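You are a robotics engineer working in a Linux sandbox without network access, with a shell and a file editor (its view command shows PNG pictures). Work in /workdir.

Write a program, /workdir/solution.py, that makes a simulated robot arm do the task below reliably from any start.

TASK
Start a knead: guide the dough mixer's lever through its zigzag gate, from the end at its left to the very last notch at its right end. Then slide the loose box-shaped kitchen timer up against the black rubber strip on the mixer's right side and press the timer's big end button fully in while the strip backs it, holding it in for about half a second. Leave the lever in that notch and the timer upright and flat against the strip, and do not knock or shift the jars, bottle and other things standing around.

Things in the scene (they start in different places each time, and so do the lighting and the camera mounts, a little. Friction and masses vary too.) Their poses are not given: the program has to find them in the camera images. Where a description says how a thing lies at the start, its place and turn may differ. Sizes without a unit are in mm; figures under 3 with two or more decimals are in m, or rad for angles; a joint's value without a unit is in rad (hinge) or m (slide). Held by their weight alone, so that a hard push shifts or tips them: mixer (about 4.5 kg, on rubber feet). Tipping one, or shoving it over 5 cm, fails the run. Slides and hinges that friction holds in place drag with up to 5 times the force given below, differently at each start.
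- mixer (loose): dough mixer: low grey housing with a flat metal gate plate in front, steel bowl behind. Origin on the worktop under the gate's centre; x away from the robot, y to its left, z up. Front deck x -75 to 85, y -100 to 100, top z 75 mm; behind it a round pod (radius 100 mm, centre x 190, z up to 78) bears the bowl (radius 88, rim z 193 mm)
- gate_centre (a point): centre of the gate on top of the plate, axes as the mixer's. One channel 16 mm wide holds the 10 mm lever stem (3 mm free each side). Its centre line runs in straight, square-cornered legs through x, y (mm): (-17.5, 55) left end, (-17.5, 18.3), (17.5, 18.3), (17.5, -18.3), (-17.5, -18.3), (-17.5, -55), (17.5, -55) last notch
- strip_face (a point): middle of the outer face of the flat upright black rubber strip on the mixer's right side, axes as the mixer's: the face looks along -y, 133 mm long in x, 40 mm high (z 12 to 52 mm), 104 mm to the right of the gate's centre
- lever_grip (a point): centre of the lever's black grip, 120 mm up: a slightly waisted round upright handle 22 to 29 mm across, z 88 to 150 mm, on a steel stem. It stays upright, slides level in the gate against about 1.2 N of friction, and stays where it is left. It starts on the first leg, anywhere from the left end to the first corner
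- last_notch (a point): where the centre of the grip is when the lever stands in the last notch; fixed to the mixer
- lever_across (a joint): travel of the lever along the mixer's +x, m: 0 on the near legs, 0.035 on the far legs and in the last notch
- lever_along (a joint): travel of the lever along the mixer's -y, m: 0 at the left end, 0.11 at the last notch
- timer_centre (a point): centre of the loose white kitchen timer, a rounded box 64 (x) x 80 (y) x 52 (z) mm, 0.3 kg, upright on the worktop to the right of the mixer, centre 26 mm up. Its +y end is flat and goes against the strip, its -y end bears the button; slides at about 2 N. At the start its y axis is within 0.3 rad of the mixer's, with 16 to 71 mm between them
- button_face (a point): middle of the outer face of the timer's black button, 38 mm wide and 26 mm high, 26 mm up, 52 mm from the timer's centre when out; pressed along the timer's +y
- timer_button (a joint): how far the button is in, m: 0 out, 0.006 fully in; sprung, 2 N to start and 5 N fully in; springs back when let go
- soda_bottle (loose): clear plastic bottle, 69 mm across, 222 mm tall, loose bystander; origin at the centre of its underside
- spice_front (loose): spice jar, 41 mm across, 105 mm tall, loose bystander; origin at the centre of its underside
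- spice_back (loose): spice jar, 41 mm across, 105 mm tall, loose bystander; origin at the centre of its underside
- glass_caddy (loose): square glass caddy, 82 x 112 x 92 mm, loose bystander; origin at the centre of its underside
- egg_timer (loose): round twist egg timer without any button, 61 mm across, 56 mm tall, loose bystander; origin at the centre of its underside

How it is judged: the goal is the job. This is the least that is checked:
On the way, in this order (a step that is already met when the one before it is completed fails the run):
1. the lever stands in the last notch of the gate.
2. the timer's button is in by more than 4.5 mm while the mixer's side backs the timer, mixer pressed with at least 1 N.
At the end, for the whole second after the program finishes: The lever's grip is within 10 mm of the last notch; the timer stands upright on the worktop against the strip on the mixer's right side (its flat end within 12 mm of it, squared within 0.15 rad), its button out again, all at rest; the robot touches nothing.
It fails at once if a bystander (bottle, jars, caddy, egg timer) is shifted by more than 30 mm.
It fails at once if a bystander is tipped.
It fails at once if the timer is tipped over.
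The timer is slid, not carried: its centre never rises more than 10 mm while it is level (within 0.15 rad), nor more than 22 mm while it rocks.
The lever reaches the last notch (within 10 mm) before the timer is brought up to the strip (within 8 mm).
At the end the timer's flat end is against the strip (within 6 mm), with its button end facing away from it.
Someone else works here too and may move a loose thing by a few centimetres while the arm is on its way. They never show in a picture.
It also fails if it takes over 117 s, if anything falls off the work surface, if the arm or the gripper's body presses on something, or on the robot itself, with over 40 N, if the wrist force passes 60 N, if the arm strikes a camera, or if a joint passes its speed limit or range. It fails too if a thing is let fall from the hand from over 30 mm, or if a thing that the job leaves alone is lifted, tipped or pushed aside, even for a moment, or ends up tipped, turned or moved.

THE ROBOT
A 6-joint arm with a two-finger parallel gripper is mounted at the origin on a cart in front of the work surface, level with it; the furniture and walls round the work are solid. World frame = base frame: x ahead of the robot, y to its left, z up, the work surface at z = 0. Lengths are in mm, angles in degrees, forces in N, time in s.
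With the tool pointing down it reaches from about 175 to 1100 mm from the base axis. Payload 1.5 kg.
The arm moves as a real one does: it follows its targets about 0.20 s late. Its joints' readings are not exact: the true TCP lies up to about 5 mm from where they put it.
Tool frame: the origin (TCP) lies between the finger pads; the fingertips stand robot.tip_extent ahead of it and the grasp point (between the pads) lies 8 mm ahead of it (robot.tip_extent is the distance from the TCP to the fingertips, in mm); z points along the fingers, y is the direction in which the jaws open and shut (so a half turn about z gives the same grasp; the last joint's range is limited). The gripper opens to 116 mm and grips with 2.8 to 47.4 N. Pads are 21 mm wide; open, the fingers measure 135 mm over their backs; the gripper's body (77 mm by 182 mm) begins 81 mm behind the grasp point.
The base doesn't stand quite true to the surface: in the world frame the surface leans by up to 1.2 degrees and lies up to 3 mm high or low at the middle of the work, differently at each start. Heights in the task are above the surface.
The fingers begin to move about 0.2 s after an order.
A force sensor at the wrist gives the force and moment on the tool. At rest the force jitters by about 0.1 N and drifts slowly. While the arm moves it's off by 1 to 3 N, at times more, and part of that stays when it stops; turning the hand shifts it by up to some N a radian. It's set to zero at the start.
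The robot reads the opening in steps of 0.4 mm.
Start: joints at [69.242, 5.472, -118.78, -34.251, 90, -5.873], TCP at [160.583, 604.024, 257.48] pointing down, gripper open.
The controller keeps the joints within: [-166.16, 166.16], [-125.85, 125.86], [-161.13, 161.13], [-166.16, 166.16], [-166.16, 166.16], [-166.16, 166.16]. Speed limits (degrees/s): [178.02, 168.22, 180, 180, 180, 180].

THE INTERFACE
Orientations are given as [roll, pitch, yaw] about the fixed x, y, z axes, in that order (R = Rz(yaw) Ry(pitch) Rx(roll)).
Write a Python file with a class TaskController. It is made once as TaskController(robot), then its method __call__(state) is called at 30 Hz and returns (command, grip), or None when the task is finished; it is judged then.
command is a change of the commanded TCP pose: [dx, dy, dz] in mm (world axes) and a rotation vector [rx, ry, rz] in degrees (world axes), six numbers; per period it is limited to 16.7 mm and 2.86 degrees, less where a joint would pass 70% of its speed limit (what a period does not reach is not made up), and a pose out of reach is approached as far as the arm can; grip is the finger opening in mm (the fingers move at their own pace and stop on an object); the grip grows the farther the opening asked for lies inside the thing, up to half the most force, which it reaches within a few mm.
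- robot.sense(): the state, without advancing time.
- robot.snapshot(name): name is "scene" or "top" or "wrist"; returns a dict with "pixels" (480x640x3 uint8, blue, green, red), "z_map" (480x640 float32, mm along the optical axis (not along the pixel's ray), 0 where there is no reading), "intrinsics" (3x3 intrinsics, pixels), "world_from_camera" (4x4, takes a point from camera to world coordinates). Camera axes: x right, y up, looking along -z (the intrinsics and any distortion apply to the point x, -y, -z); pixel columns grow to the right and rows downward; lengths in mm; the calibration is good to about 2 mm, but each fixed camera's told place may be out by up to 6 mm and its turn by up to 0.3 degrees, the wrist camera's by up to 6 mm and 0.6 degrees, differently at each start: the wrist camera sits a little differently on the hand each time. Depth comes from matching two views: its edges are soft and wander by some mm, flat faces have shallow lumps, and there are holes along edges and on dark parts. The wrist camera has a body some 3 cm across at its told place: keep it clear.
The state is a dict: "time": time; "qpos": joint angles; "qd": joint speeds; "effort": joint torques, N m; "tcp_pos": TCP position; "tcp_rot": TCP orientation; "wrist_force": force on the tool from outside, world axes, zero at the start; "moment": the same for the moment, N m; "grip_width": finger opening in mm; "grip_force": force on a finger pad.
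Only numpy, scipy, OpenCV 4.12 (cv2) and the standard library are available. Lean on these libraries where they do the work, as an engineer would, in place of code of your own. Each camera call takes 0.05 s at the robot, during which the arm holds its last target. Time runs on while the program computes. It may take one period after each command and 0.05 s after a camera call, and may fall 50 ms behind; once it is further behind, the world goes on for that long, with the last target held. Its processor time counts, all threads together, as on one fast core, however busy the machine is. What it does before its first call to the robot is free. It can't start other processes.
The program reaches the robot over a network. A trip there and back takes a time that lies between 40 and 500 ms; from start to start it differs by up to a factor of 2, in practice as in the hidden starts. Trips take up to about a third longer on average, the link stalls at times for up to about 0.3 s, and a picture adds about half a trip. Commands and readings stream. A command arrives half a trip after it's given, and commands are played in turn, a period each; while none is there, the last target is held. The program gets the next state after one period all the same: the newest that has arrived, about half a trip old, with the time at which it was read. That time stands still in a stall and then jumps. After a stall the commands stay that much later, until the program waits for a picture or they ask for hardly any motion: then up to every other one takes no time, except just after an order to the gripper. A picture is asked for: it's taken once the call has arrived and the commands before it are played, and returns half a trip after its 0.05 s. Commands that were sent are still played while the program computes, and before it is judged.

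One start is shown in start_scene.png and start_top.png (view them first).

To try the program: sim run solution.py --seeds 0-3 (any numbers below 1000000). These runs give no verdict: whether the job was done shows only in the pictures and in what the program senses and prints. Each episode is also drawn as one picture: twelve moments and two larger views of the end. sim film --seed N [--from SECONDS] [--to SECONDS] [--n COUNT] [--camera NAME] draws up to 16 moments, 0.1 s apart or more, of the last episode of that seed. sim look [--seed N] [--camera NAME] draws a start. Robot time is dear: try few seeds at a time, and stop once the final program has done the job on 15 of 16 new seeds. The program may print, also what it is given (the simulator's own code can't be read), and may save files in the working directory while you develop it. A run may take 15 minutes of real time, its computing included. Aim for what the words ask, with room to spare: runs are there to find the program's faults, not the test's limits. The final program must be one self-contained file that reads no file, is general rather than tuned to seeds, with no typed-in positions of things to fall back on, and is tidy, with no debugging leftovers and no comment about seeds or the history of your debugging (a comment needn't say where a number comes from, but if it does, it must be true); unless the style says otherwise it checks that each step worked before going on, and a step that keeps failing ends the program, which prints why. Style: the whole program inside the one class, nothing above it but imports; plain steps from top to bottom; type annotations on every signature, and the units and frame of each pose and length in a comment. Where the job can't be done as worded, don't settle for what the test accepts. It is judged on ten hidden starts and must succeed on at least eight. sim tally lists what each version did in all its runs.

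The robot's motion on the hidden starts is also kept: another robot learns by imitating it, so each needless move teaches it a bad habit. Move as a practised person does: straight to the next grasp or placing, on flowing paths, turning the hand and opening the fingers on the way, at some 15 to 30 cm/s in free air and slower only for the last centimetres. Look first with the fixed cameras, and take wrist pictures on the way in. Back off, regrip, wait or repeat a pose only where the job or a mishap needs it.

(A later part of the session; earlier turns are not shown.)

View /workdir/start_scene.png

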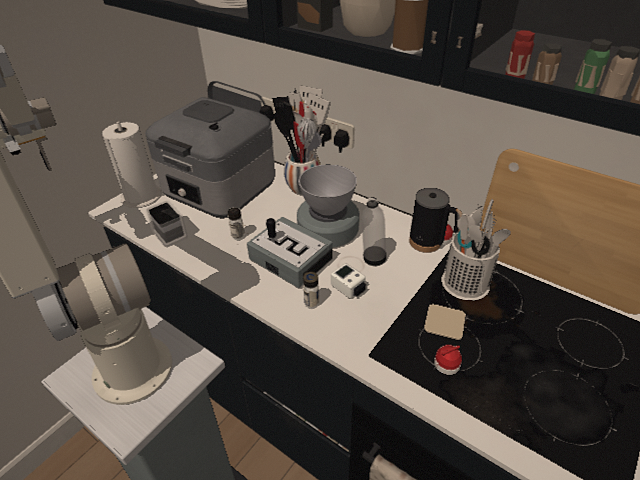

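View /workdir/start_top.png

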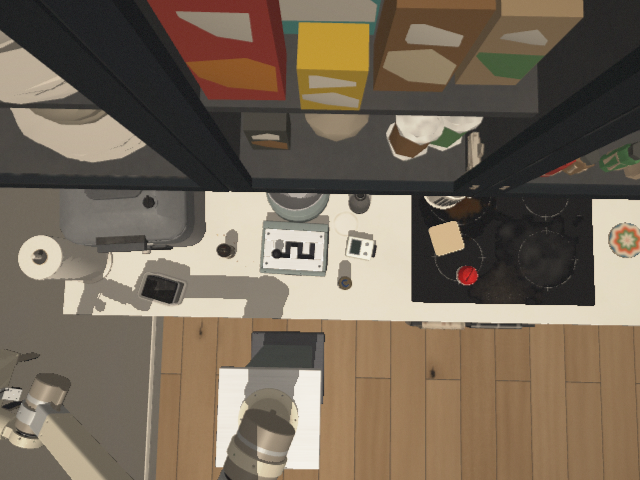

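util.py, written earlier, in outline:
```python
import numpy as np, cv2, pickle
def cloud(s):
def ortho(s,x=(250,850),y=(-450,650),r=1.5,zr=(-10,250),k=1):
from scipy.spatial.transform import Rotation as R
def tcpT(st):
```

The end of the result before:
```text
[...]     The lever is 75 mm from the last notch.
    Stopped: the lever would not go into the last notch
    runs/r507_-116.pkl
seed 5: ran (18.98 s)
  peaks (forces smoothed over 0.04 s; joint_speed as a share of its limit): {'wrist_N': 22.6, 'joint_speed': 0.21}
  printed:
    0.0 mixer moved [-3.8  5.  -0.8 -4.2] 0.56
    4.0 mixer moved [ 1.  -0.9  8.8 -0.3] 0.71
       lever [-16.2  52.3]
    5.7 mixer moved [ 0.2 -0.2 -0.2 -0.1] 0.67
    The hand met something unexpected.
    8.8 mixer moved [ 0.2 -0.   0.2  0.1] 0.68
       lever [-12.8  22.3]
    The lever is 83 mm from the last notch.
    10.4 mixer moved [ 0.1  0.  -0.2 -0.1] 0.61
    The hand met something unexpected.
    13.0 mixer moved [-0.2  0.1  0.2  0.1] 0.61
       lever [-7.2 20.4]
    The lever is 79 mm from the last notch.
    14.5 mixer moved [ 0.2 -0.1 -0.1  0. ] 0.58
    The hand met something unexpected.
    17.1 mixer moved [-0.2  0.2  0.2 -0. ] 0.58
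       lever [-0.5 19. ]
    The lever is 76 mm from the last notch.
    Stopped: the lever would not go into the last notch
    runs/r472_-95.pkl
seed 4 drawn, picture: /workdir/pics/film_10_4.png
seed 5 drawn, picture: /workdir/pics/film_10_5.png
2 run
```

```bash
cd /workdir; cat > show.py <<'E'
from util import *
import sys
np.set_printoptions(precision=1,suppress=True,linewidth=200,floatmode='fixed')
d=pickle.load(open(sys.argv[1],'rb'));t0,t1,k=float(sys.argv[2]),float(sys.argv[3]),int(sys.argv[4])
for st,p,o,ph,m in d['log'][::k]:
    if t0<=st['time']<=t1:
        f=lambda q:(q-m[:3,3])@m[:3,:3]
        print(f"{st['time']:.2f} {ph[:10]:10s} cmd",f(p),'tcp',f(st['tcp_pos']),'F',st['wrist_force']@m[:3,:3],f"w {st['grip_width']:.1f} {st['grip_force']:.1f}")
E
python3 show.py runs/r472_-95.pkl 4.9 8.3 1
```

```text
4.92 _guide_lev cmd [-16.4  51.3 181.2] tcp [-19.0  38.7 196.0] F [ 3.1 -1.0  0.1] w 69.9 0.0
4.97 _guide_lev cmd [-16.2  51.9 177.4] tcp [-19.0  38.7 195.9] F [ 2.9 -0.9  0.1] w 69.9 0.0
5.00 _guide_lev cmd [-16.2  52.2 173.3] tcp [-19.0  38.7 195.8] F [ 2.9 -1.0  0.1] w 69.9 0.0
5.03 _guide_lev cmd [-16.2  52.3 169.1] tcp [-19.0  38.7 195.8] F [ 3.0 -0.8  0.0] w 69.9 0.0
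5.06 _guide_lev cmd [-16.2  52.3 164.7] tcp [-19.0  38.7 195.7] F [ 3.0 -0.8  0.2] w 69.9 0.0
5.09 _guide_lev cmd [-16.2  52.3 160.4] tcp [-18.9  38.7 195.6] F [ 3.0 -0.7  0.2] w 69.9 0.0
5.11 _guide_lev cmd [-16.2  52.3 156.2] tcp [-18.9  38.7 195.5] F [ 3.1 -0.8  0.2] w 69.9 0.0
5.14 _guide_lev cmd [-16.2  52.3 152.2] tcp [-18.7  38.7 195.2] F [ 3.1 -1.3  0.3] w 69.9 0.0
5.17 _guide_lev cmd [-16.2  52.3 148.6] tcp [-18.4  39.0 194.8] F [ 3.0 -1.4  0.4] w 69.9 0.0
5.22 _guide_lev cmd [-16.2  52.3 145.6] tcp [-17.6  40.4 193.9] F [ 2.8 -1.5  0.4] w 69.9 0.0
5.26 _guide_lev cmd [-16.2  52.3 143.1] tcp [-16.9  41.9 193.0] F [ 3.2 -1.3  0.3] w 69.9 0.0
5.29 _guide_lev cmd [-16.2  52.3 141.3] tcp [-16.0  43.6 191.7] F [ 2.9 -1.1  0.3] w 69.9 0.0
5.33 _guide_lev cmd [-16.2  52.3 140.1] tcp [-15.2  45.7 189.2] F [ 3.3 -0.8  0.1] w 69.9 0.0
5.37 _guide_lev cmd [-16.2  52.3 139.4] tcp [-14.8  47.3 186.4] F [ 3.1 -0.8  0.3] w 69.9 0.0
5.40 _guide_lev cmd [-16.2  52.3 139.1] tcp [-14.7  48.7 183.0] F [ 3.2 -0.6 -0.0] w 69.9 0.0
5.43 _guide_lev cmd [-16.2  52.3 139.0] tcp [-14.7  49.8 179.2] F [ 3.1 -1.0 -0.1] w 69.9 0.0
5.47 _guide_lev cmd [-16.2  52.3 139.0] tcp [-14.9  50.5 175.1] F [ 3.1 -0.5 -0.4] w 69.9 0.0
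5.49 _guide_lev cmd [-16.2  52.3 139.0] tcp [-15.0  50.9 171.9] F [ 2.9 -0.8 -0.1] w 69.9 0.0
5.53 _guide_lev cmd [-16.2  52.3 139.0] tcp [-15.2  51.3 167.6] F [ 3.3 -0.9 -0.2] w 69.9 0.0
5.56 _guide_lev cmd [-16.2  52.3 139.0] tcp [-15.3  51.6 163.4] F [ 3.6 -1.0 -0.3] w 69.9 0.0
5.59 _guide_lev cmd [-16.2  52.3 139.0] tcp [-15.5  51.7 159.2] F [ 3.6 -0.7 -0.4] w 69.9 0.0
5.62 _guide_lev cmd [-16.2  52.3 139.0] tcp [-15.7  51.8 155.2] F [ 3.1 -1.0 -0.5] w 69.9 0.0
5.66 _guide_lev cmd [-16.2  52.3 139.0] tcp [-15.9  51.9 151.6] F [ 2.8 -1.3 -0.6] w 69.9 0.0
5.70 _guide_lev cmd [-16.4  52.5 139.2] tcp [-16.5  52.1 147.8] F [ 3.3 -1.2 -0.4] w 69.9 0.0
6.22 _guide_lev cmd [-16.4  52.5 139.2] tcp [-15.7  52.8 140.9] F [ 3.1 -1.0  0.1] w 36.3 0.0
6.22 _guide_lev cmd [-16.4  52.5 139.2] tcp [-15.7  52.8 140.9] F [ 3.1 -1.1 -0.0] w 35.1 0.0
6.25 _guide_lev cmd [-16.4  52.5 139.2] tcp [-15.7  52.8 140.9] F [ 3.2 -1.0 -0.1] w 32.1 0.0
6.28 _guide_lev cmd [-16.4  52.5 139.2] tcp [-15.7  53.0 140.9] F [2.7 0.2 0.5] w 27.9 21.2
6.32 _guide_lev cmd [-16.4  52.4 139.2] tcp [-15.7  53.0 140.9] F [2.7 0.2 0.4] w 27.5 23.7
6.38 _guide_lev cmd [-16.4  52.3 139.2] tcp [-15.7  53.1 140.9] F [3.1 0.0 2.3] w 27.5 23.7
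6.41 _guide_lev cmd [-16.5  51.9 139.2] tcp [-15.7  53.1 140.9] F [ 3.0 -0.1  3.0] w 27.5 23.7
6.46 _guide_lev cmd [-16.5  51.2 139.2] tcp [-15.6  53.1 140.8] F [2.7 0.2 5.2] w 27.5 23.7
6.49 _guide_lev cmd [-16.5  50.2 139.2] tcp [-15.6  53.1 140.8] F [2.3 0.1 6.6] w 27.5 23.7
6.51 _guide_lev cmd [-16.6  48.8 139.2] tcp [-15.5  53.0 140.8] F [2.2 0.0 6.9] w 27.5 23.7
6.53 _guide_lev cmd [-16.6  47.2 139.2] tcp [-15.5  53.0 140.8] F [2.0 0.3 7.2] w 27.5 23.7
6.56 _guide_lev cmd [-16.7  45.5 139.2] tcp [-15.5  53.0 140.8] F [ 2.0 -0.1  7.5] w 27.5 23.7
6.59 _guide_lev cmd [-16.8  43.7 139.2] tcp [-15.5  53.0 140.8] F [1.9 0.3 7.5] w 27.5 23.7
6.66 _guide_lev cmd [-16.8  41.8 139.2] tcp [-15.5  53.0 140.8] F [2.0 0.2 7.3] w 27.5 23.7
6.69 _guide_lev cmd [-16.9  40.0 139.2] tcp [-15.5  53.0 140.8] F [2.0 0.2 7.4] w 27.5 23.7
6.72 _guide_lev cmd [-17.0  38.2 139.2] tcp [-15.5  53.0 140.8] F [1.9 0.1 7.3] w 27.5 23.7
6.75 _guide_lev cmd [-17.1  36.4 139.2] tcp [-15.5  53.0 140.7] F [2.0 0.1 7.4] w 27.5 23.7
6.78 _guide_lev cmd [-17.1  34.5 139.2] tcp [-15.5  53.0 140.8] F [2.0 0.3 7.4] w 27.5 23.7
6.82 _guide_lev cmd [-17.2  32.7 139.2] tcp [-15.5  53.0 140.8] F [1.9 0.3 7.5] w 27.5 23.7
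6.85 _guide_lev cmd [-17.3  30.9 139.2] tcp [-15.5  53.0 140.7] F [2.1 0.3 7.4] w 27.5 23.7
6.89 _guide_lev cmd [-17.4  29.0 139.2] tcp [-15.5  53.0 140.8] F [1.9 0.4 7.4] w 27.5 23.7
6.92 _guide_lev cmd [-17.4  27.2 139.2] tcp [-15.5  53.0 140.8] F [1.9 0.9 7.2] w 27.5 23.7
6.96 _guide_lev cmd [-17.5  25.4 139.2] tcp [-15.5  52.7 140.8] F [2.0 2.2 7.3] w 27.5 23.7
6.97 _guide_lev cmd [-17.5  23.6 139.2] tcp [-15.5  52.4 140.8] F [2.0 2.5 7.1] w 27.5 23.7
7.00 _guide_lev cmd [-17.3  22.0 139.2] tcp [-15.5  51.8 140.8] F [2.3 2.4 6.8] w 27.5 23.7
7.03 _guide_lev cmd [-16.9  20.6 139.2] tcp [-15.6  50.7 140.8] F [2.5 2.2 6.0] w 27.5 23.7
7.08 _guide_lev cmd [-16.2  19.6 139.2] tcp [-15.6  48.6 140.8] F [2.6 2.1 4.8] w 27.5 23.7
7.12 _guide_lev cmd [-15.0  18.9 139.2] tcp [-15.7  47.0 140.8] F [3.0 1.9 4.1] w 27.5 23.7
7.15 _guide_lev cmd [-13.6  18.5 139.2] tcp [-15.7  45.3 140.8] F [3.3 2.4 4.1] w 27.5 23.7
7.18 _guide_lev cmd [-12.0  18.3 139.2] tcp [-15.8  43.4 140.8] F [3.6 2.5 5.7] w 27.5 23.7
7.22 _guide_lev cmd [-10.2  18.3 139.2] tcp [-15.9  41.4 140.7] F [4.7 2.0 7.4] w 27.5 23.7
7.25 _guide_lev cmd [ -8.3  18.3 139.2] tcp [-15.9  39.3 140.7] F [5.3 1.8 8.5] w 27.5 23.7
7.29 _guide_lev cmd [ -6.5  18.3 139.2] tcp [-16.0  36.8 140.7] F [5.8 2.0 6.9] w 27.5 23.7
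7.33 _guide_lev cmd [ -4.7  18.3 139.2] tcp [-16.1  34.8 140.7] F [5.6 2.0 7.9] w 27.5 23.7
7.36 _guide_lev cmd [ -2.8  18.3 139.2] tcp [-16.2  33.1 140.7] F [5.7 2.1 8.1] w 27.5 23.7
7.39 _guide_lev cmd [ -1.0  18.3 139.2] tcp [-16.2  31.6 140.7] F [6.1 1.6 8.1] w 27.5 23.7
7.42 _guide_lev cmd [  0.8  18.3 139.2] tcp [-16.3  30.2 140.7] F [5.6 1.8 9.1] w 27.5 23.7
7.43 _guide_lev cmd [  2.7  18.3 139.2] tcp [-16.3  29.8 140.6] F [5.7 2.0 9.4] w 27.5 23.7
7.47 _guide_lev cmd [  4.5  18.3 139.2] tcp [-16.4  28.5 140.6] F [ 5.9  1.9 10.5] w 27.5 23.7
7.50 _guide_lev cmd [  6.3  18.3 139.2] tcp [-16.4  27.2 140.6] F [ 6.1  2.0 12.9] w 27.5 23.7
7.56 _guide_lev cmd [  6.3  18.3 139.2] tcp [-16.1  25.2 140.4] F [ 3.9  1.9 19.3] w 27.5 23.7
7.59 _guide_lev cmd [  5.6  18.5 139.2] tcp [-15.6  24.2 140.3] F [ 1.4  1.6 21.6] w 27.5 23.7
7.62 _guide_lev cmd [  2.5  19.5 139.4] tcp [-14.8  23.5 140.3] F [-0.1  1.6 22.9] w 27.5 23.7
7.66 _guide_lev cmd [ -3.7  21.4 139.7] tcp [-13.7  22.9 140.3] F [-0.2  1.8 22.6] w 27.5 23.7
7.69 _guide_lev cmd [-10.4  23.4 140.1] tcp [-12.4  22.5 140.3] F [-0.3  1.6 21.9] w 27.5 23.7
7.72 _guide_lev cmd [-14.6  24.7 140.3] tcp [-11.3  22.2 140.3] F [-0.1  1.9 21.8] w 27.5 23.7
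7.75 _guide_lev cmd [-15.9  25.1 140.4] tcp [ -9.7  21.9 140.3] F [-0.0  2.0 21.7] w 27.5 23.7
7.78 _guide_lev cmd [-16.1  25.2 140.4] tcp [ -8.0  21.4 140.3] F [-0.3  0.8 22.3] w 27.5 23.7
7.83 _leave_lev cmd [-16.1  25.2 140.4] tcp [ -5.8  21.0 140.3] F [-0.0  1.8 21.5] w 27.5 23.7
7.86 _leave_lev cmd [-16.1  25.2 140.4] tcp [ -4.1  20.6 140.4] F [ 0.1  1.7 21.5] w 27.5 23.7
7.89 _leave_lev cmd [-16.1  25.2 140.4] tcp [ -2.3  20.1 140.4] F [ 0.3  1.8 21.5] w 27.5 23.7
7.92 _leave_lev cmd [-16.1  25.2 140.4] tcp [ -0.5  19.7 140.4] F [ 0.4  1.7 21.2] w 27.5 23.7
7.96 _leave_lev cmd [-16.1  25.2 140.4] tcp [  1.2  19.3 140.4] F [ 0.3  1.8 20.8] w 27.5 23.7
7.99 _leave_lev cmd [-16.1  25.2 140.4] tcp [  2.4  19.0 140.4] F [ 1.1  1.7 20.2] w 27.5 23.7
8.02 _leave_lev cmd [-16.1  25.2 140.4] tcp [  2.9  18.9 140.4] F [ 1.5  1.8 19.4] w 27.5 23.7
8.05 _leave_lev cmd [-16.1  25.2 140.5] tcp [  2.8  19.0 140.5] F [ 1.6  1.5 16.7] w 27.5 23.7
8.09 _leave_lev cmd [-16.1  25.2 140.7] tcp [  1.8  19.4 140.8] F [ 7.8 -0.2  6.9] w 27.5 23.7
8.10 _leave_lev cmd [-16.1  25.2 141.3] tcp [  1.3  19.5 140.8] F [ 7.5 -0.7  5.7] w 27.5 23.7
8.10 _leave_lev cmd [-16.1  25.2 142.3] tcp [  1.3  19.5 140.8] F [ 7.5 -0.7  5.7] w 27.5 23.7
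8.10 _leave_lev cmd [-16.1  25.2 143.9] tcp [  1.3  19.5 140.8] F [ 7.5 -0.7  5.7] w 27.5 23.7
8.10 _leave_lev cmd [-16.1  25.2 146.1] tcp [  1.3  19.5 140.8] F [ 7.5 -0.7  5.7] w 27.5 23.7
8.26 _leave_lev cmd [-16.1  25.2 149.0] tcp [-10.4  22.5 140.8] F [ 5.7 -3.3  4.9] w 27.5 23.7
8.28 _leave_lev cmd [-16.1  25.2 152.4] tcp [-11.4  22.8 140.9] F [ 5.4 -3.8  4.2] w 27.5 23.7
```

```bash
cd /workdir; cat > idf.py <<'E'
from util import *
import sys,glob
from scipy.optimize import least_squares
from scipy import signal
for f in sys.argv[1:]:
  L=pickle.load(open(f,'rb'))['log']
  t=np.array([l[0]['time'] for l in L]);tcp=np.array([l[0]['tcp_pos'] for l in L]);cmd=np.array([l[1] for l in L])
  br=[0]+[i+1 for i in np.where(np.diff(t)>.2)[0]]+[len(L)]
  for a,b in zip(br,br[1:]):
    if b-a<35: continue
    c=cmd[max(a-1,0):b];tc=np.arange(len(c))/30;tt=np.arange(-2,tc[-1]+2,.005);cc=np.c_[[np.interp(tt,tc,x) for x in c.T]].T
    def res(p):
        y=cc-cc[0]
        for tau in p[1:3]:
            k=np.exp(-.005/tau);y=signal.lfilter([1-k],[1,-k],y,axis=0)
        y=y+cc[0];ts=t[a:b]-t[a]-p[0]
        return (np.c_[[np.interp(ts,tt,x) for x in y.T]].T+p[3:6]-tcp[a:b]).ravel()
    r=least_squares(res,[.3,.1,.03,0,0,0],bounds=([-1,.002,.002,-5,-5,-5],[2,1,1,5,5,5]),loss='soft_l1')
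    print(f,a,b,L[a][3],np.round(r.x,3),'rms',np.std(r.fun).round(2))
E
python3 idf.py runs/*.pkl
cat > exp_tail.py <<'E'
Base2=TaskController
class TaskController(Base2):
    def _job(s):
        s.position = np.array(s.state["tcp_pos"], float)
        s.rotation = Rotation.from_euler("xyz", s.state["tcp_rot"], degrees=True)
        v=s._look("top");s.mixer=s._find_mixer(v,s._find_deck(v))
        yield from s._go_over_mixer()
        v=s._look("wrist",calibrate=True);s.mixer=s._find_mixer(v,s.mixer);l=s._find_lever(v)
        yield from s._move(s.mixer,[(s._pose(*l,172),130),(s._pose(*l,120),130)])
        for o in (29,28,27,26,25,24,22):
            s.opening=o
            yield from s._hold(1.3 if o==29 else .9)
            print(o,s.state['grip_width'],s.state['grip_force'],s.state['wrist_force'].round(1))
        yield from s._leave_lever(True)
        v=s._look("wrist");s.mixer=s._find_mixer(v,s.mixer);s.timer=s._find_timer(v)
        print((yield from s._slide_timer()));print((yield from s._press_button()))
        yield from s._leave_timer()
        s.timer=s._find_timer(s._look("wrist"));print(s._timer_seat())
E
cat solution.py dbg_tail.py exp_tail.py > exp.py; sim run exp.py --seeds 5
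```

```text
runs/r472_-95.pkl 1 109 _go_over_mixer [ 2.550e-01  2.920e-01  2.000e-03 -1.360e-01  4.310e-01  2.481e+00] rms 4.92
runs/r472_-95.pkl 143 223 _guide_lever [0.397 0.119 0.021 0.606 0.585 1.169] rms 1.2
runs/r472_-95.pkl 255 319 _guide_lever [0.388 0.063 0.063 0.587 0.095 0.854] rms 1.15
runs/r472_-95.pkl 351 417 _guide_lever [ 0.376  0.075  0.075 -0.02   0.331  0.901] rms 1.05
runs/r507_-116.pkl 1 112 _go_over_mixer [0.396 0.162 0.002 0.339 0.77  1.957] rms 2.22
runs/r507_-116.pkl 144 217 _guide_lever [ 0.413  0.064  0.064  0.676 -0.484  1.048] rms 1.1
runs/r507_-116.pkl 249 313 _guide_lever [ 0.43   0.062  0.062  0.478 -0.249  0.853] rms 1.22
runs/r507_-116.pkl 345 407 _guide_lever [0.454 0.066 0.066 0.858 0.769 1.059] rms 1.3
seed 5: ran (22.64 s)
  peaks (forces smoothed over 0.04 s; joint_speed as a share of its limit): {'wrist_N': 14.32, 'joint_speed': 0.21}
  printed:
    0.0 mixer moved [-3.8  5.  -0.8 -4.2] 0.56
    4.0 mixer moved [ 1.  -0.9  8.8 -0.3] 0.71
       lever [-16.2  52.3]
    29 29.032000000000004 0.2955380146158859 [ 3.4 -0.6  0.3]
    28 28.268 5.716460089024622 [3.4 0.1 1.3]
    27 27.504 23.188554933294654 [3.3 0.4 1.4]
    26 27.504 23.699879043269902 [3.4 0.4 1.7]
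    25 27.504 23.699942221865058 [3.4 0.4 1.6]
    24 27.504 23.699905753601342 [3.3 0.3 1.5]
    22 27.504 23.699893578886986 [3.5 0.2 1.6]
    14.2 mixer moved [ 2.  -0.3  0.2 -0.1] 0.67
    14.2 timer [  20.9 -192.1   -0.   -15.4] 0.91
    True
    True
    20.8 timer [  33.7 -145.2   -0.3   -1.5] 0.83
    (np.float64(1.2288601346273467), np.float64(-1.520236047516745))
    runs/r472_-95.pkl
seed 5 drawn, picture: /workdir/pics/film_11_5.png
1 run
```

```bash
cd /workdir; python3 show.py runs/r472_-95.pkl 15.5 21 2; python3 show.py runs/r472_-95.pkl 6.3 8.6 3
```

View /workdir/pics/film_11_5.png

```text
15.50 _slide_tim cmd [  -4.2 -243.4  121.4] tcp [  -5.6 -158.1  183.9] F [ 2.4 -1.5 -0.1] w 16.8 0.0
15.58 _slide_tim cmd [  -3.6 -253.4  113.7] tcp [  -5.3 -171.1  174.6] F [ 2.5 -1.5 -0.6] w 5.7 0.0
15.62 _slide_tim cmd [  -3.2 -260.6  105.7] tcp [  -5.3 -176.6  170.5] F [ 2.7 -1.6 -0.4] w 2.3 0.0
15.69 _slide_tim cmd [  -2.9 -264.5   97.3] tcp [  -5.0 -185.7  164.3] F [ 3.4 -1.3 -0.1] w 0.8 0.0
15.76 _slide_tim cmd [  -2.9 -265.8   88.8] tcp [  -5.0 -195.4  156.9] F [ 2.6 -0.9 -0.1] w 0.4 0.0
15.85 _slide_tim cmd [  -2.8 -265.9   80.1] tcp [  -6.2 -209.1  144.8] F [ 3.3 -1.9 -0.1] w 0.4 0.0
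15.90 _slide_tim cmd [  -2.8 -265.9   71.5] tcp [  -6.6 -217.0  138.3] F [ 2.0 -2.0 -0.1] w 0.4 0.0
15.96 _slide_tim cmd [  -2.8 -265.9   62.8] tcp [  -6.3 -226.7  131.3] F [ 2.0 -1.4 -0.3] w 0.4 0.0
16.02 _slide_tim cmd [  -2.8 -265.9   54.2] tcp [  -5.6 -237.9  123.7] F [ 2.7 -1.7  0.3] w 0.4 0.0
16.12 _slide_tim cmd [  -2.7 -265.5   46.4] tcp [  -4.8 -251.2  113.0] F [ 2.7 -2.1  0.7] w 0.4 0.0
16.18 _slide_tim cmd [  -2.4 -264.4   40.5] tcp [  -4.6 -257.3  105.8] F [ 2.3 -2.2  0.3] w 0.4 0.0
16.24 _slide_tim cmd [  -1.8 -262.2   37.2] tcp [  -4.4 -261.8   97.4] F [ 2.7 -2.2 -0.0] w 0.4 0.0
16.31 _slide_tim cmd [  -1.0 -259.2   35.9] tcp [  -4.4 -264.1   88.9] F [ 2.7 -2.0  0.4] w 0.4 0.0
16.37 _slide_tim cmd [   0.0 -255.8   35.7] tcp [  -4.3 -265.0   81.5] F [ 2.5 -1.3  0.5] w 0.4 0.0
16.38 _slide_tim cmd [   1.4 -252.5   35.7] tcp [  -4.3 -265.1   80.4] F [ 2.5 -1.3  0.5] w 0.4 0.0
16.44 _slide_tim cmd [   3.3 -249.5   35.7] tcp [  -4.3 -265.5   71.9] F [ 2.7 -1.5  0.2] w 0.4 0.0
16.58 _slide_tim cmd [   5.6 -246.8   35.7] tcp [  -4.4 -265.6   54.0] F [ 2.8 -1.0 -0.8] w 0.4 0.0
16.65 _slide_tim cmd [   8.1 -244.2   35.7] tcp [  -4.7 -265.5   46.6] F [ 2.2 -1.5  0.1] w 0.4 0.0
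16.72 _slide_tim cmd [  10.7 -241.6   35.7] tcp [  -5.0 -265.1   41.2] F [ 2.4 -1.7 -0.1] w 0.4 0.0
16.77 _slide_tim cmd [  13.2 -239.0   35.7] tcp [  -4.4 -264.1   38.5] F [ 1.8 -1.7 -0.1] w 0.4 0.0
16.84 _slide_tim cmd [  15.7 -236.3   35.7] tcp [  -2.5 -261.9   37.6] F [ 2.1 -1.7  0.1] w 0.4 0.0
16.91 _slide_tim cmd [  18.2 -233.5   35.7] tcp [   0.3 -259.1   38.0] F [ 2.4 -1.6  0.1] w 0.4 0.0
16.98 _slide_tim cmd [  20.5 -230.7   35.7] tcp [   3.2 -255.4   38.4] F [ 3.2 -1.5  0.7] w 0.4 0.0
17.02 _slide_tim cmd [  22.8 -227.9   35.7] tcp [   4.3 -253.7   38.5] F [ 2.5 -1.0  0.9] w 0.4 0.0
17.08 _slide_tim cmd [  25.1 -225.0   35.7] tcp [   6.4 -250.5   38.4] F [ 1.9 -3.7  1.2] w 0.4 1.2
17.18 _slide_tim cmd [  27.2 -222.0   35.7] tcp [   9.7 -245.5   38.4] F [ 2.3 -3.3  0.8] w 0.4 1.0
17.25 _slide_tim cmd [  29.1 -219.0   35.7] tcp [  11.8 -242.3   38.4] F [ 2.2 -3.5  1.6] w 0.4 1.1
17.32 _slide_tim cmd [  30.5 -215.8   35.7] tcp [  13.4 -238.8   37.9] F [ 0.6 -4.8  4.0] w 0.4 1.7
17.38 _slide_tim cmd [  31.3 -212.3   35.7] tcp [  15.0 -235.6   37.3] F [ 1.1 -5.2  4.8] w 0.4 2.1
17.45 _slide_tim cmd [  31.6 -208.9   35.7] tcp [  17.6 -232.8   37.2] F [ 1.2 -4.6  3.9] w 0.4 1.7
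17.50 _slide_tim cmd [  31.6 -205.9   35.7] tcp [  19.6 -230.7   37.0] F [ 1.4 -4.4  3.7] w 0.4 1.6
17.57 _slide_tim cmd [  31.6 -203.8   35.7] tcp [  22.0 -227.9   36.7] F [ 0.9 -4.8  3.4] w 0.4 1.7
17.62 _slide_tim cmd [  31.6 -202.8   35.7] tcp [  24.1 -225.4   36.6] F [ 1.1 -4.8  3.5] w 0.4 1.7
17.67 _slide_tim cmd [  31.6 -202.5   35.7] tcp [  25.6 -223.7   36.5] F [ 1.0 -4.9  3.3] w 0.4 1.7
17.71 _press_but cmd [  31.6 -202.4   35.7] tcp [  26.9 -221.8   36.5] F [ 1.3 -4.8  3.2] w 0.4 1.8
17.83 _press_but cmd [  31.6 -202.1   35.7] tcp [  30.1 -216.1   36.2] F [ 1.4 -4.8  3.2] w 0.4 1.8
17.92 _press_but cmd [  31.6 -201.8   35.7] tcp [  32.0 -212.5   36.1] F [ 1.6 -4.8  3.3] w 0.4 1.7
17.97 _press_but cmd [  31.6 -201.6   35.7] tcp [  33.0 -210.6   36.0] F [ 1.3 -4.5  2.9] w 0.4 1.7
18.03 _press_but cmd [  31.6 -201.3   35.7] tcp [  33.9 -208.1   35.8] F [ 2.2 -4.2  3.7] w 0.4 1.6
18.10 _press_but cmd [  31.6 -201.0   35.7] tcp [  33.4 -205.5   35.0] F [ 2.9 -4.4  3.5] w 0.4 1.8
18.18 _press_but cmd [  31.6 -200.8   35.7] tcp [  32.5 -203.2   34.6] F [ 4.7 -4.3  1.8] w 0.4 1.8
18.23 _press_but cmd [  31.6 -200.5   35.7] tcp [  32.0 -202.2   34.7] F [ 3.8 -5.5 -1.1] w 0.4 2.1
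18.30 _press_but cmd [  31.6 -200.2   35.7] tcp [  31.5 -201.5   34.8] F [ 4.0 -5.8 -1.7] w 0.4 2.3
18.38 _press_but cmd [  31.6 -200.0   35.7] tcp [  31.4 -201.2   35.2] F [ 4.2 -5.8 -2.0] w 0.4 2.4
18.45 _press_but cmd [  31.6 -199.7   35.7] tcp [  31.4 -201.0   35.5] F [ 4.3 -6.2 -2.1] w 0.4 2.4
18.50 _press_but cmd [  31.6 -199.4   35.7] tcp [  31.5 -200.8   35.5] F [ 4.5 -6.3 -2.2] w 0.4 2.5
18.56 _press_but cmd [  31.6 -199.2   35.7] tcp [  31.5 -200.6   35.6] F [ 4.8 -7.0 -2.4] w 0.4 2.9
18.64 _press_but cmd [  31.6 -198.9   35.7] tcp [  31.7 -200.6   35.8] F [ 4.8 -7.7 -2.4] w 0.4 3.3
18.72 _press_but cmd [  31.6 -198.6   35.7] tcp [  31.8 -200.5   35.9] F [ 5.0 -8.7 -2.6] w 0.4 3.7
18.78 _press_but cmd [  31.6 -198.4   35.7] tcp [  32.0 -200.4   36.1] F [ 5.5 -9.4 -3.0] w 0.4 4.1
18.85 _press_but cmd [  31.6 -198.1   35.7] tcp [  32.0 -200.4   36.2] F [ 5.6 -9.8 -3.1] w 0.4 4.3
18.91 _press_but cmd [  31.6 -198.1   35.7] tcp [  32.1 -200.4   36.2] F [  5.7 -10.3  -3.1] w 0.4 4.5
18.98 _press_but cmd [  31.6 -198.1   35.7] tcp [  32.1 -200.3   36.4] F [  6.1 -11.0  -3.3] w 0.4 4.9
19.05 _press_but cmd [  31.6 -198.1   35.7] tcp [  32.2 -200.3   36.5] F [  6.2 -11.7  -3.7] w 0.4 5.2
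19.12 _press_but cmd [  31.6 -198.1   35.7] tcp [  32.3 -200.3   36.6] F [  6.4 -12.5  -3.9] w 0.4 5.5
19.16 _press_but cmd [  31.6 -198.1   35.7] tcp [  32.3 -200.2   36.6] F [  6.4 -12.8  -3.7] w 0.4 5.8
19.23 _press_but cmd [  31.6 -198.1   35.7] tcp [  32.4 -200.2   36.8] F [  6.6 -13.5  -4.2] w 0.4 6.1
19.32 _press_but cmd [  31.6 -198.1   35.7] tcp [  32.5 -200.2   36.9] F [  6.5 -14.0  -4.1] w 0.4 6.2
19.34 _leave_tim cmd [  31.6 -198.1   35.7] tcp [  32.4 -200.1   36.8] F [  6.1 -12.4  -4.2] w 0.4 5.5
19.40 _leave_tim cmd [  31.6 -198.2   35.7] tcp [  32.4 -199.9   36.8] F [  6.1 -12.7  -3.9] w 0.4 5.7
19.52 _leave_tim cmd [  31.6 -198.9   35.7] tcp [  32.3 -199.8   36.7] F [  6.4 -13.0  -3.9] w 0.4 5.9
19.58 _leave_tim cmd [  31.6 -200.5   35.7] tcp [  32.3 -199.8   36.7] F [  6.3 -13.0  -4.0] w 0.4 5.9
19.65 _leave_tim cmd [  31.6 -203.2   35.7] tcp [  32.3 -199.8   36.7] F [  6.3 -13.1  -3.9] w 0.4 5.9
19.72 _leave_tim cmd [  31.6 -206.6   35.7] tcp [  32.3 -199.8   36.7] F [  6.4 -13.2  -3.8] w 0.4 5.9
19.77 _leave_tim cmd [  31.6 -210.0   36.2] tcp [  32.3 -199.8   36.7] F [  6.4 -13.2  -3.8] w 0.4 5.9
19.82 _leave_tim cmd [  31.6 -213.0   38.2] tcp [  32.3 -199.8   36.7] F [  6.4 -13.2  -3.8] w 0.4 5.9
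19.88 _leave_tim cmd [  31.6 -214.9   43.1] tcp [  32.3 -199.8   36.7] F [  6.4 -13.1  -3.9] w 0.4 5.9
19.97 _leave_tim cmd [  31.6 -215.8   50.9] tcp [  32.3 -199.8   36.7] F [  6.2 -13.1  -3.7] w 0.4 5.9
20.04 _leave_tim cmd [  31.6 -216.1   60.6] tcp [  32.3 -199.8   36.7] F [  6.6 -13.3  -3.9] w 0.4 6.0
20.08 _leave_tim cmd [  31.6 -215.9   70.9] tcp [  32.2 -199.9   36.7] F [  6.1 -10.8  -3.4] w 0.4 4.7
20.15 _leave_tim cmd [  31.5 -215.1   81.2] tcp [  31.8 -200.5   36.7] F [ 4.6 -6.0 -2.4] w 0.4 2.4
20.24 _leave_tim cmd [  31.2 -213.4   91.3] tcp [  30.1 -202.3   35.8] F [ 4.1 -5.2 -2.9] w 0.4 2.1
20.32 _leave_tim cmd [  30.7 -210.9  101.3] tcp [  29.2 -204.6   36.5] F [ 3.5 -4.4 -2.9] w 0.4 1.6
20.38 _leave_tim cmd [  30.1 -207.9  111.2] tcp [  29.3 -207.2   40.6] F [ 2.8 -0.9 -0.4] w 0.4 0.0
20.45 _leave_tim cmd [  29.6 -204.8  121.0] tcp [  29.9 -209.7   48.2] F [ 2.1 -1.2 -0.2] w 0.4 0.0
20.52 _leave_tim cmd [  29.0 -201.9  129.8] tcp [  30.7 -211.6   58.1] F [ 2.4 -0.6 -0.0] w 0.4 0.0
20.58 _leave_tim cmd [  28.7 -199.8  136.4] tcp [  31.6 -212.5   68.9] F [ 2.3 -1.1  0.4] w 0.4 0.0
20.64 _leave_tim cmd [  28.4 -198.6  140.2] tcp [  32.4 -213.0   78.7] F [ 2.2 -1.6 -0.3] w 0.4 0.0
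20.70 _leave_tim cmd [  28.4 -198.2  141.5] tcp [  33.1 -213.3   88.5] F [ 2.5 -2.1 -0.6] w 0.4 0.0
20.77 _leave_tim cmd [  28.3 -198.1  141.7] tcp [  33.6 -213.5   99.9] F [ 2.6 -1.7 -0.5] w 0.4 0.0
6.35 _hold      cmd [-16.2  52.3 139.0] tcp [-15.4  52.7 140.7] F [ 3.4 -0.8  0.4] w 29.4 0.2
6.47 _hold      cmd [-16.2  52.3 139.0] tcp [-16.0  52.9 139.9] F [ 3.4 -0.5  0.3] w 29.0 0.3
6.53 _hold      cmd [-16.2  52.3 139.0] tcp [-16.2  52.9 139.7] F [ 3.4 -0.3  0.3] w 29.0 0.3
6.67 _hold      cmd [-16.2  52.3 139.0] tcp [-16.2  52.9 139.6] F [ 3.4 -0.3  0.5] w 29.0 0.3
6.76 _hold      cmd [-16.2  52.3 139.0] tcp [-16.2  52.9 139.6] F [ 3.3 -0.5  0.4] w 29.0 0.3
6.86 _hold      cmd [-16.2  52.3 139.0] tcp [-16.2  52.9 139.6] F [ 3.3 -0.4  0.6] w 29.0 0.3
6.97 _hold      cmd [-16.2  52.3 139.0] tcp [-16.2  52.9 139.6] F [ 3.3 -0.4  0.5] w 29.0 0.3
7.04 _hold      cmd [-16.2  52.3 139.0] tcp [-16.2  52.9 139.6] F [ 3.3 -0.3  0.5] w 29.0 0.3
7.16 _hold      cmd [-16.2  52.3 139.0] tcp [-16.2  52.9 139.6] F [ 3.4 -0.3  0.6] w 29.0 0.3
7.27 _hold      cmd [-16.2  52.3 139.0] tcp [-16.2  52.9 139.7] F [ 3.6 -0.1  0.7] w 28.7 0.7
7.37 _hold      cmd [-16.2  52.3 139.0] tcp [-16.1  52.9 139.7] F [3.5 0.3 1.1] w 28.3 5.1
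7.44 _hold      cmd [-16.2  52.3 139.0] tcp [-16.2  52.9 139.7] F [3.3 0.3 1.3] w 28.3 5.6
7.57 _hold      cmd [-16.2  52.3 139.0] tcp [-16.2  52.9 139.7] F [3.3 0.3 1.3] w 28.3 5.7
7.67 _hold      cmd [-16.2  52.3 139.0] tcp [-16.1  52.9 139.7] F [3.3 0.5 1.2] w 28.3 5.7
7.76 _hold      cmd [-16.2  52.3 139.0] tcp [-16.1  52.9 139.7] F [3.4 0.5 1.2] w 28.3 5.7
7.87 _hold      cmd [-16.2  52.3 139.0] tcp [-16.2  52.9 139.7] F [3.4 0.5 1.3] w 28.3 5.7
7.97 _hold      cmd [-16.2  52.3 139.0] tcp [-16.2  52.9 139.7] F [3.5 0.5 1.2] w 28.3 5.7
8.06 _hold      cmd [-16.2  52.3 139.0] tcp [-16.2  52.9 139.7] F [3.3 0.6 1.3] w 28.3 5.7
8.10 _hold      cmd [-16.2  52.3 139.0] tcp [-16.2  52.9 139.7] F [3.4 0.5 1.3] w 28.3 5.7
8.27 _hold      cmd [-16.2  52.3 139.0] tcp [-16.1  52.9 139.7] F [3.3 0.6 1.5] w 27.5 22.5
8.36 _hold      cmd [-16.2  52.3 139.0] tcp [-16.1  52.9 139.7] F [3.3 0.7 1.5] w 27.5 23.2
8.47 _hold      cmd [-16.2  52.3 139.0] tcp [-16.1  52.9 139.7] F [3.3 0.7 1.5] w 27.5 23.2
8.57 _hold      cmd [-16.2  52.3 139.0] tcp [-16.1  52.9 139.7] F [3.4 0.4 1.6] w 27.5 23.2
```

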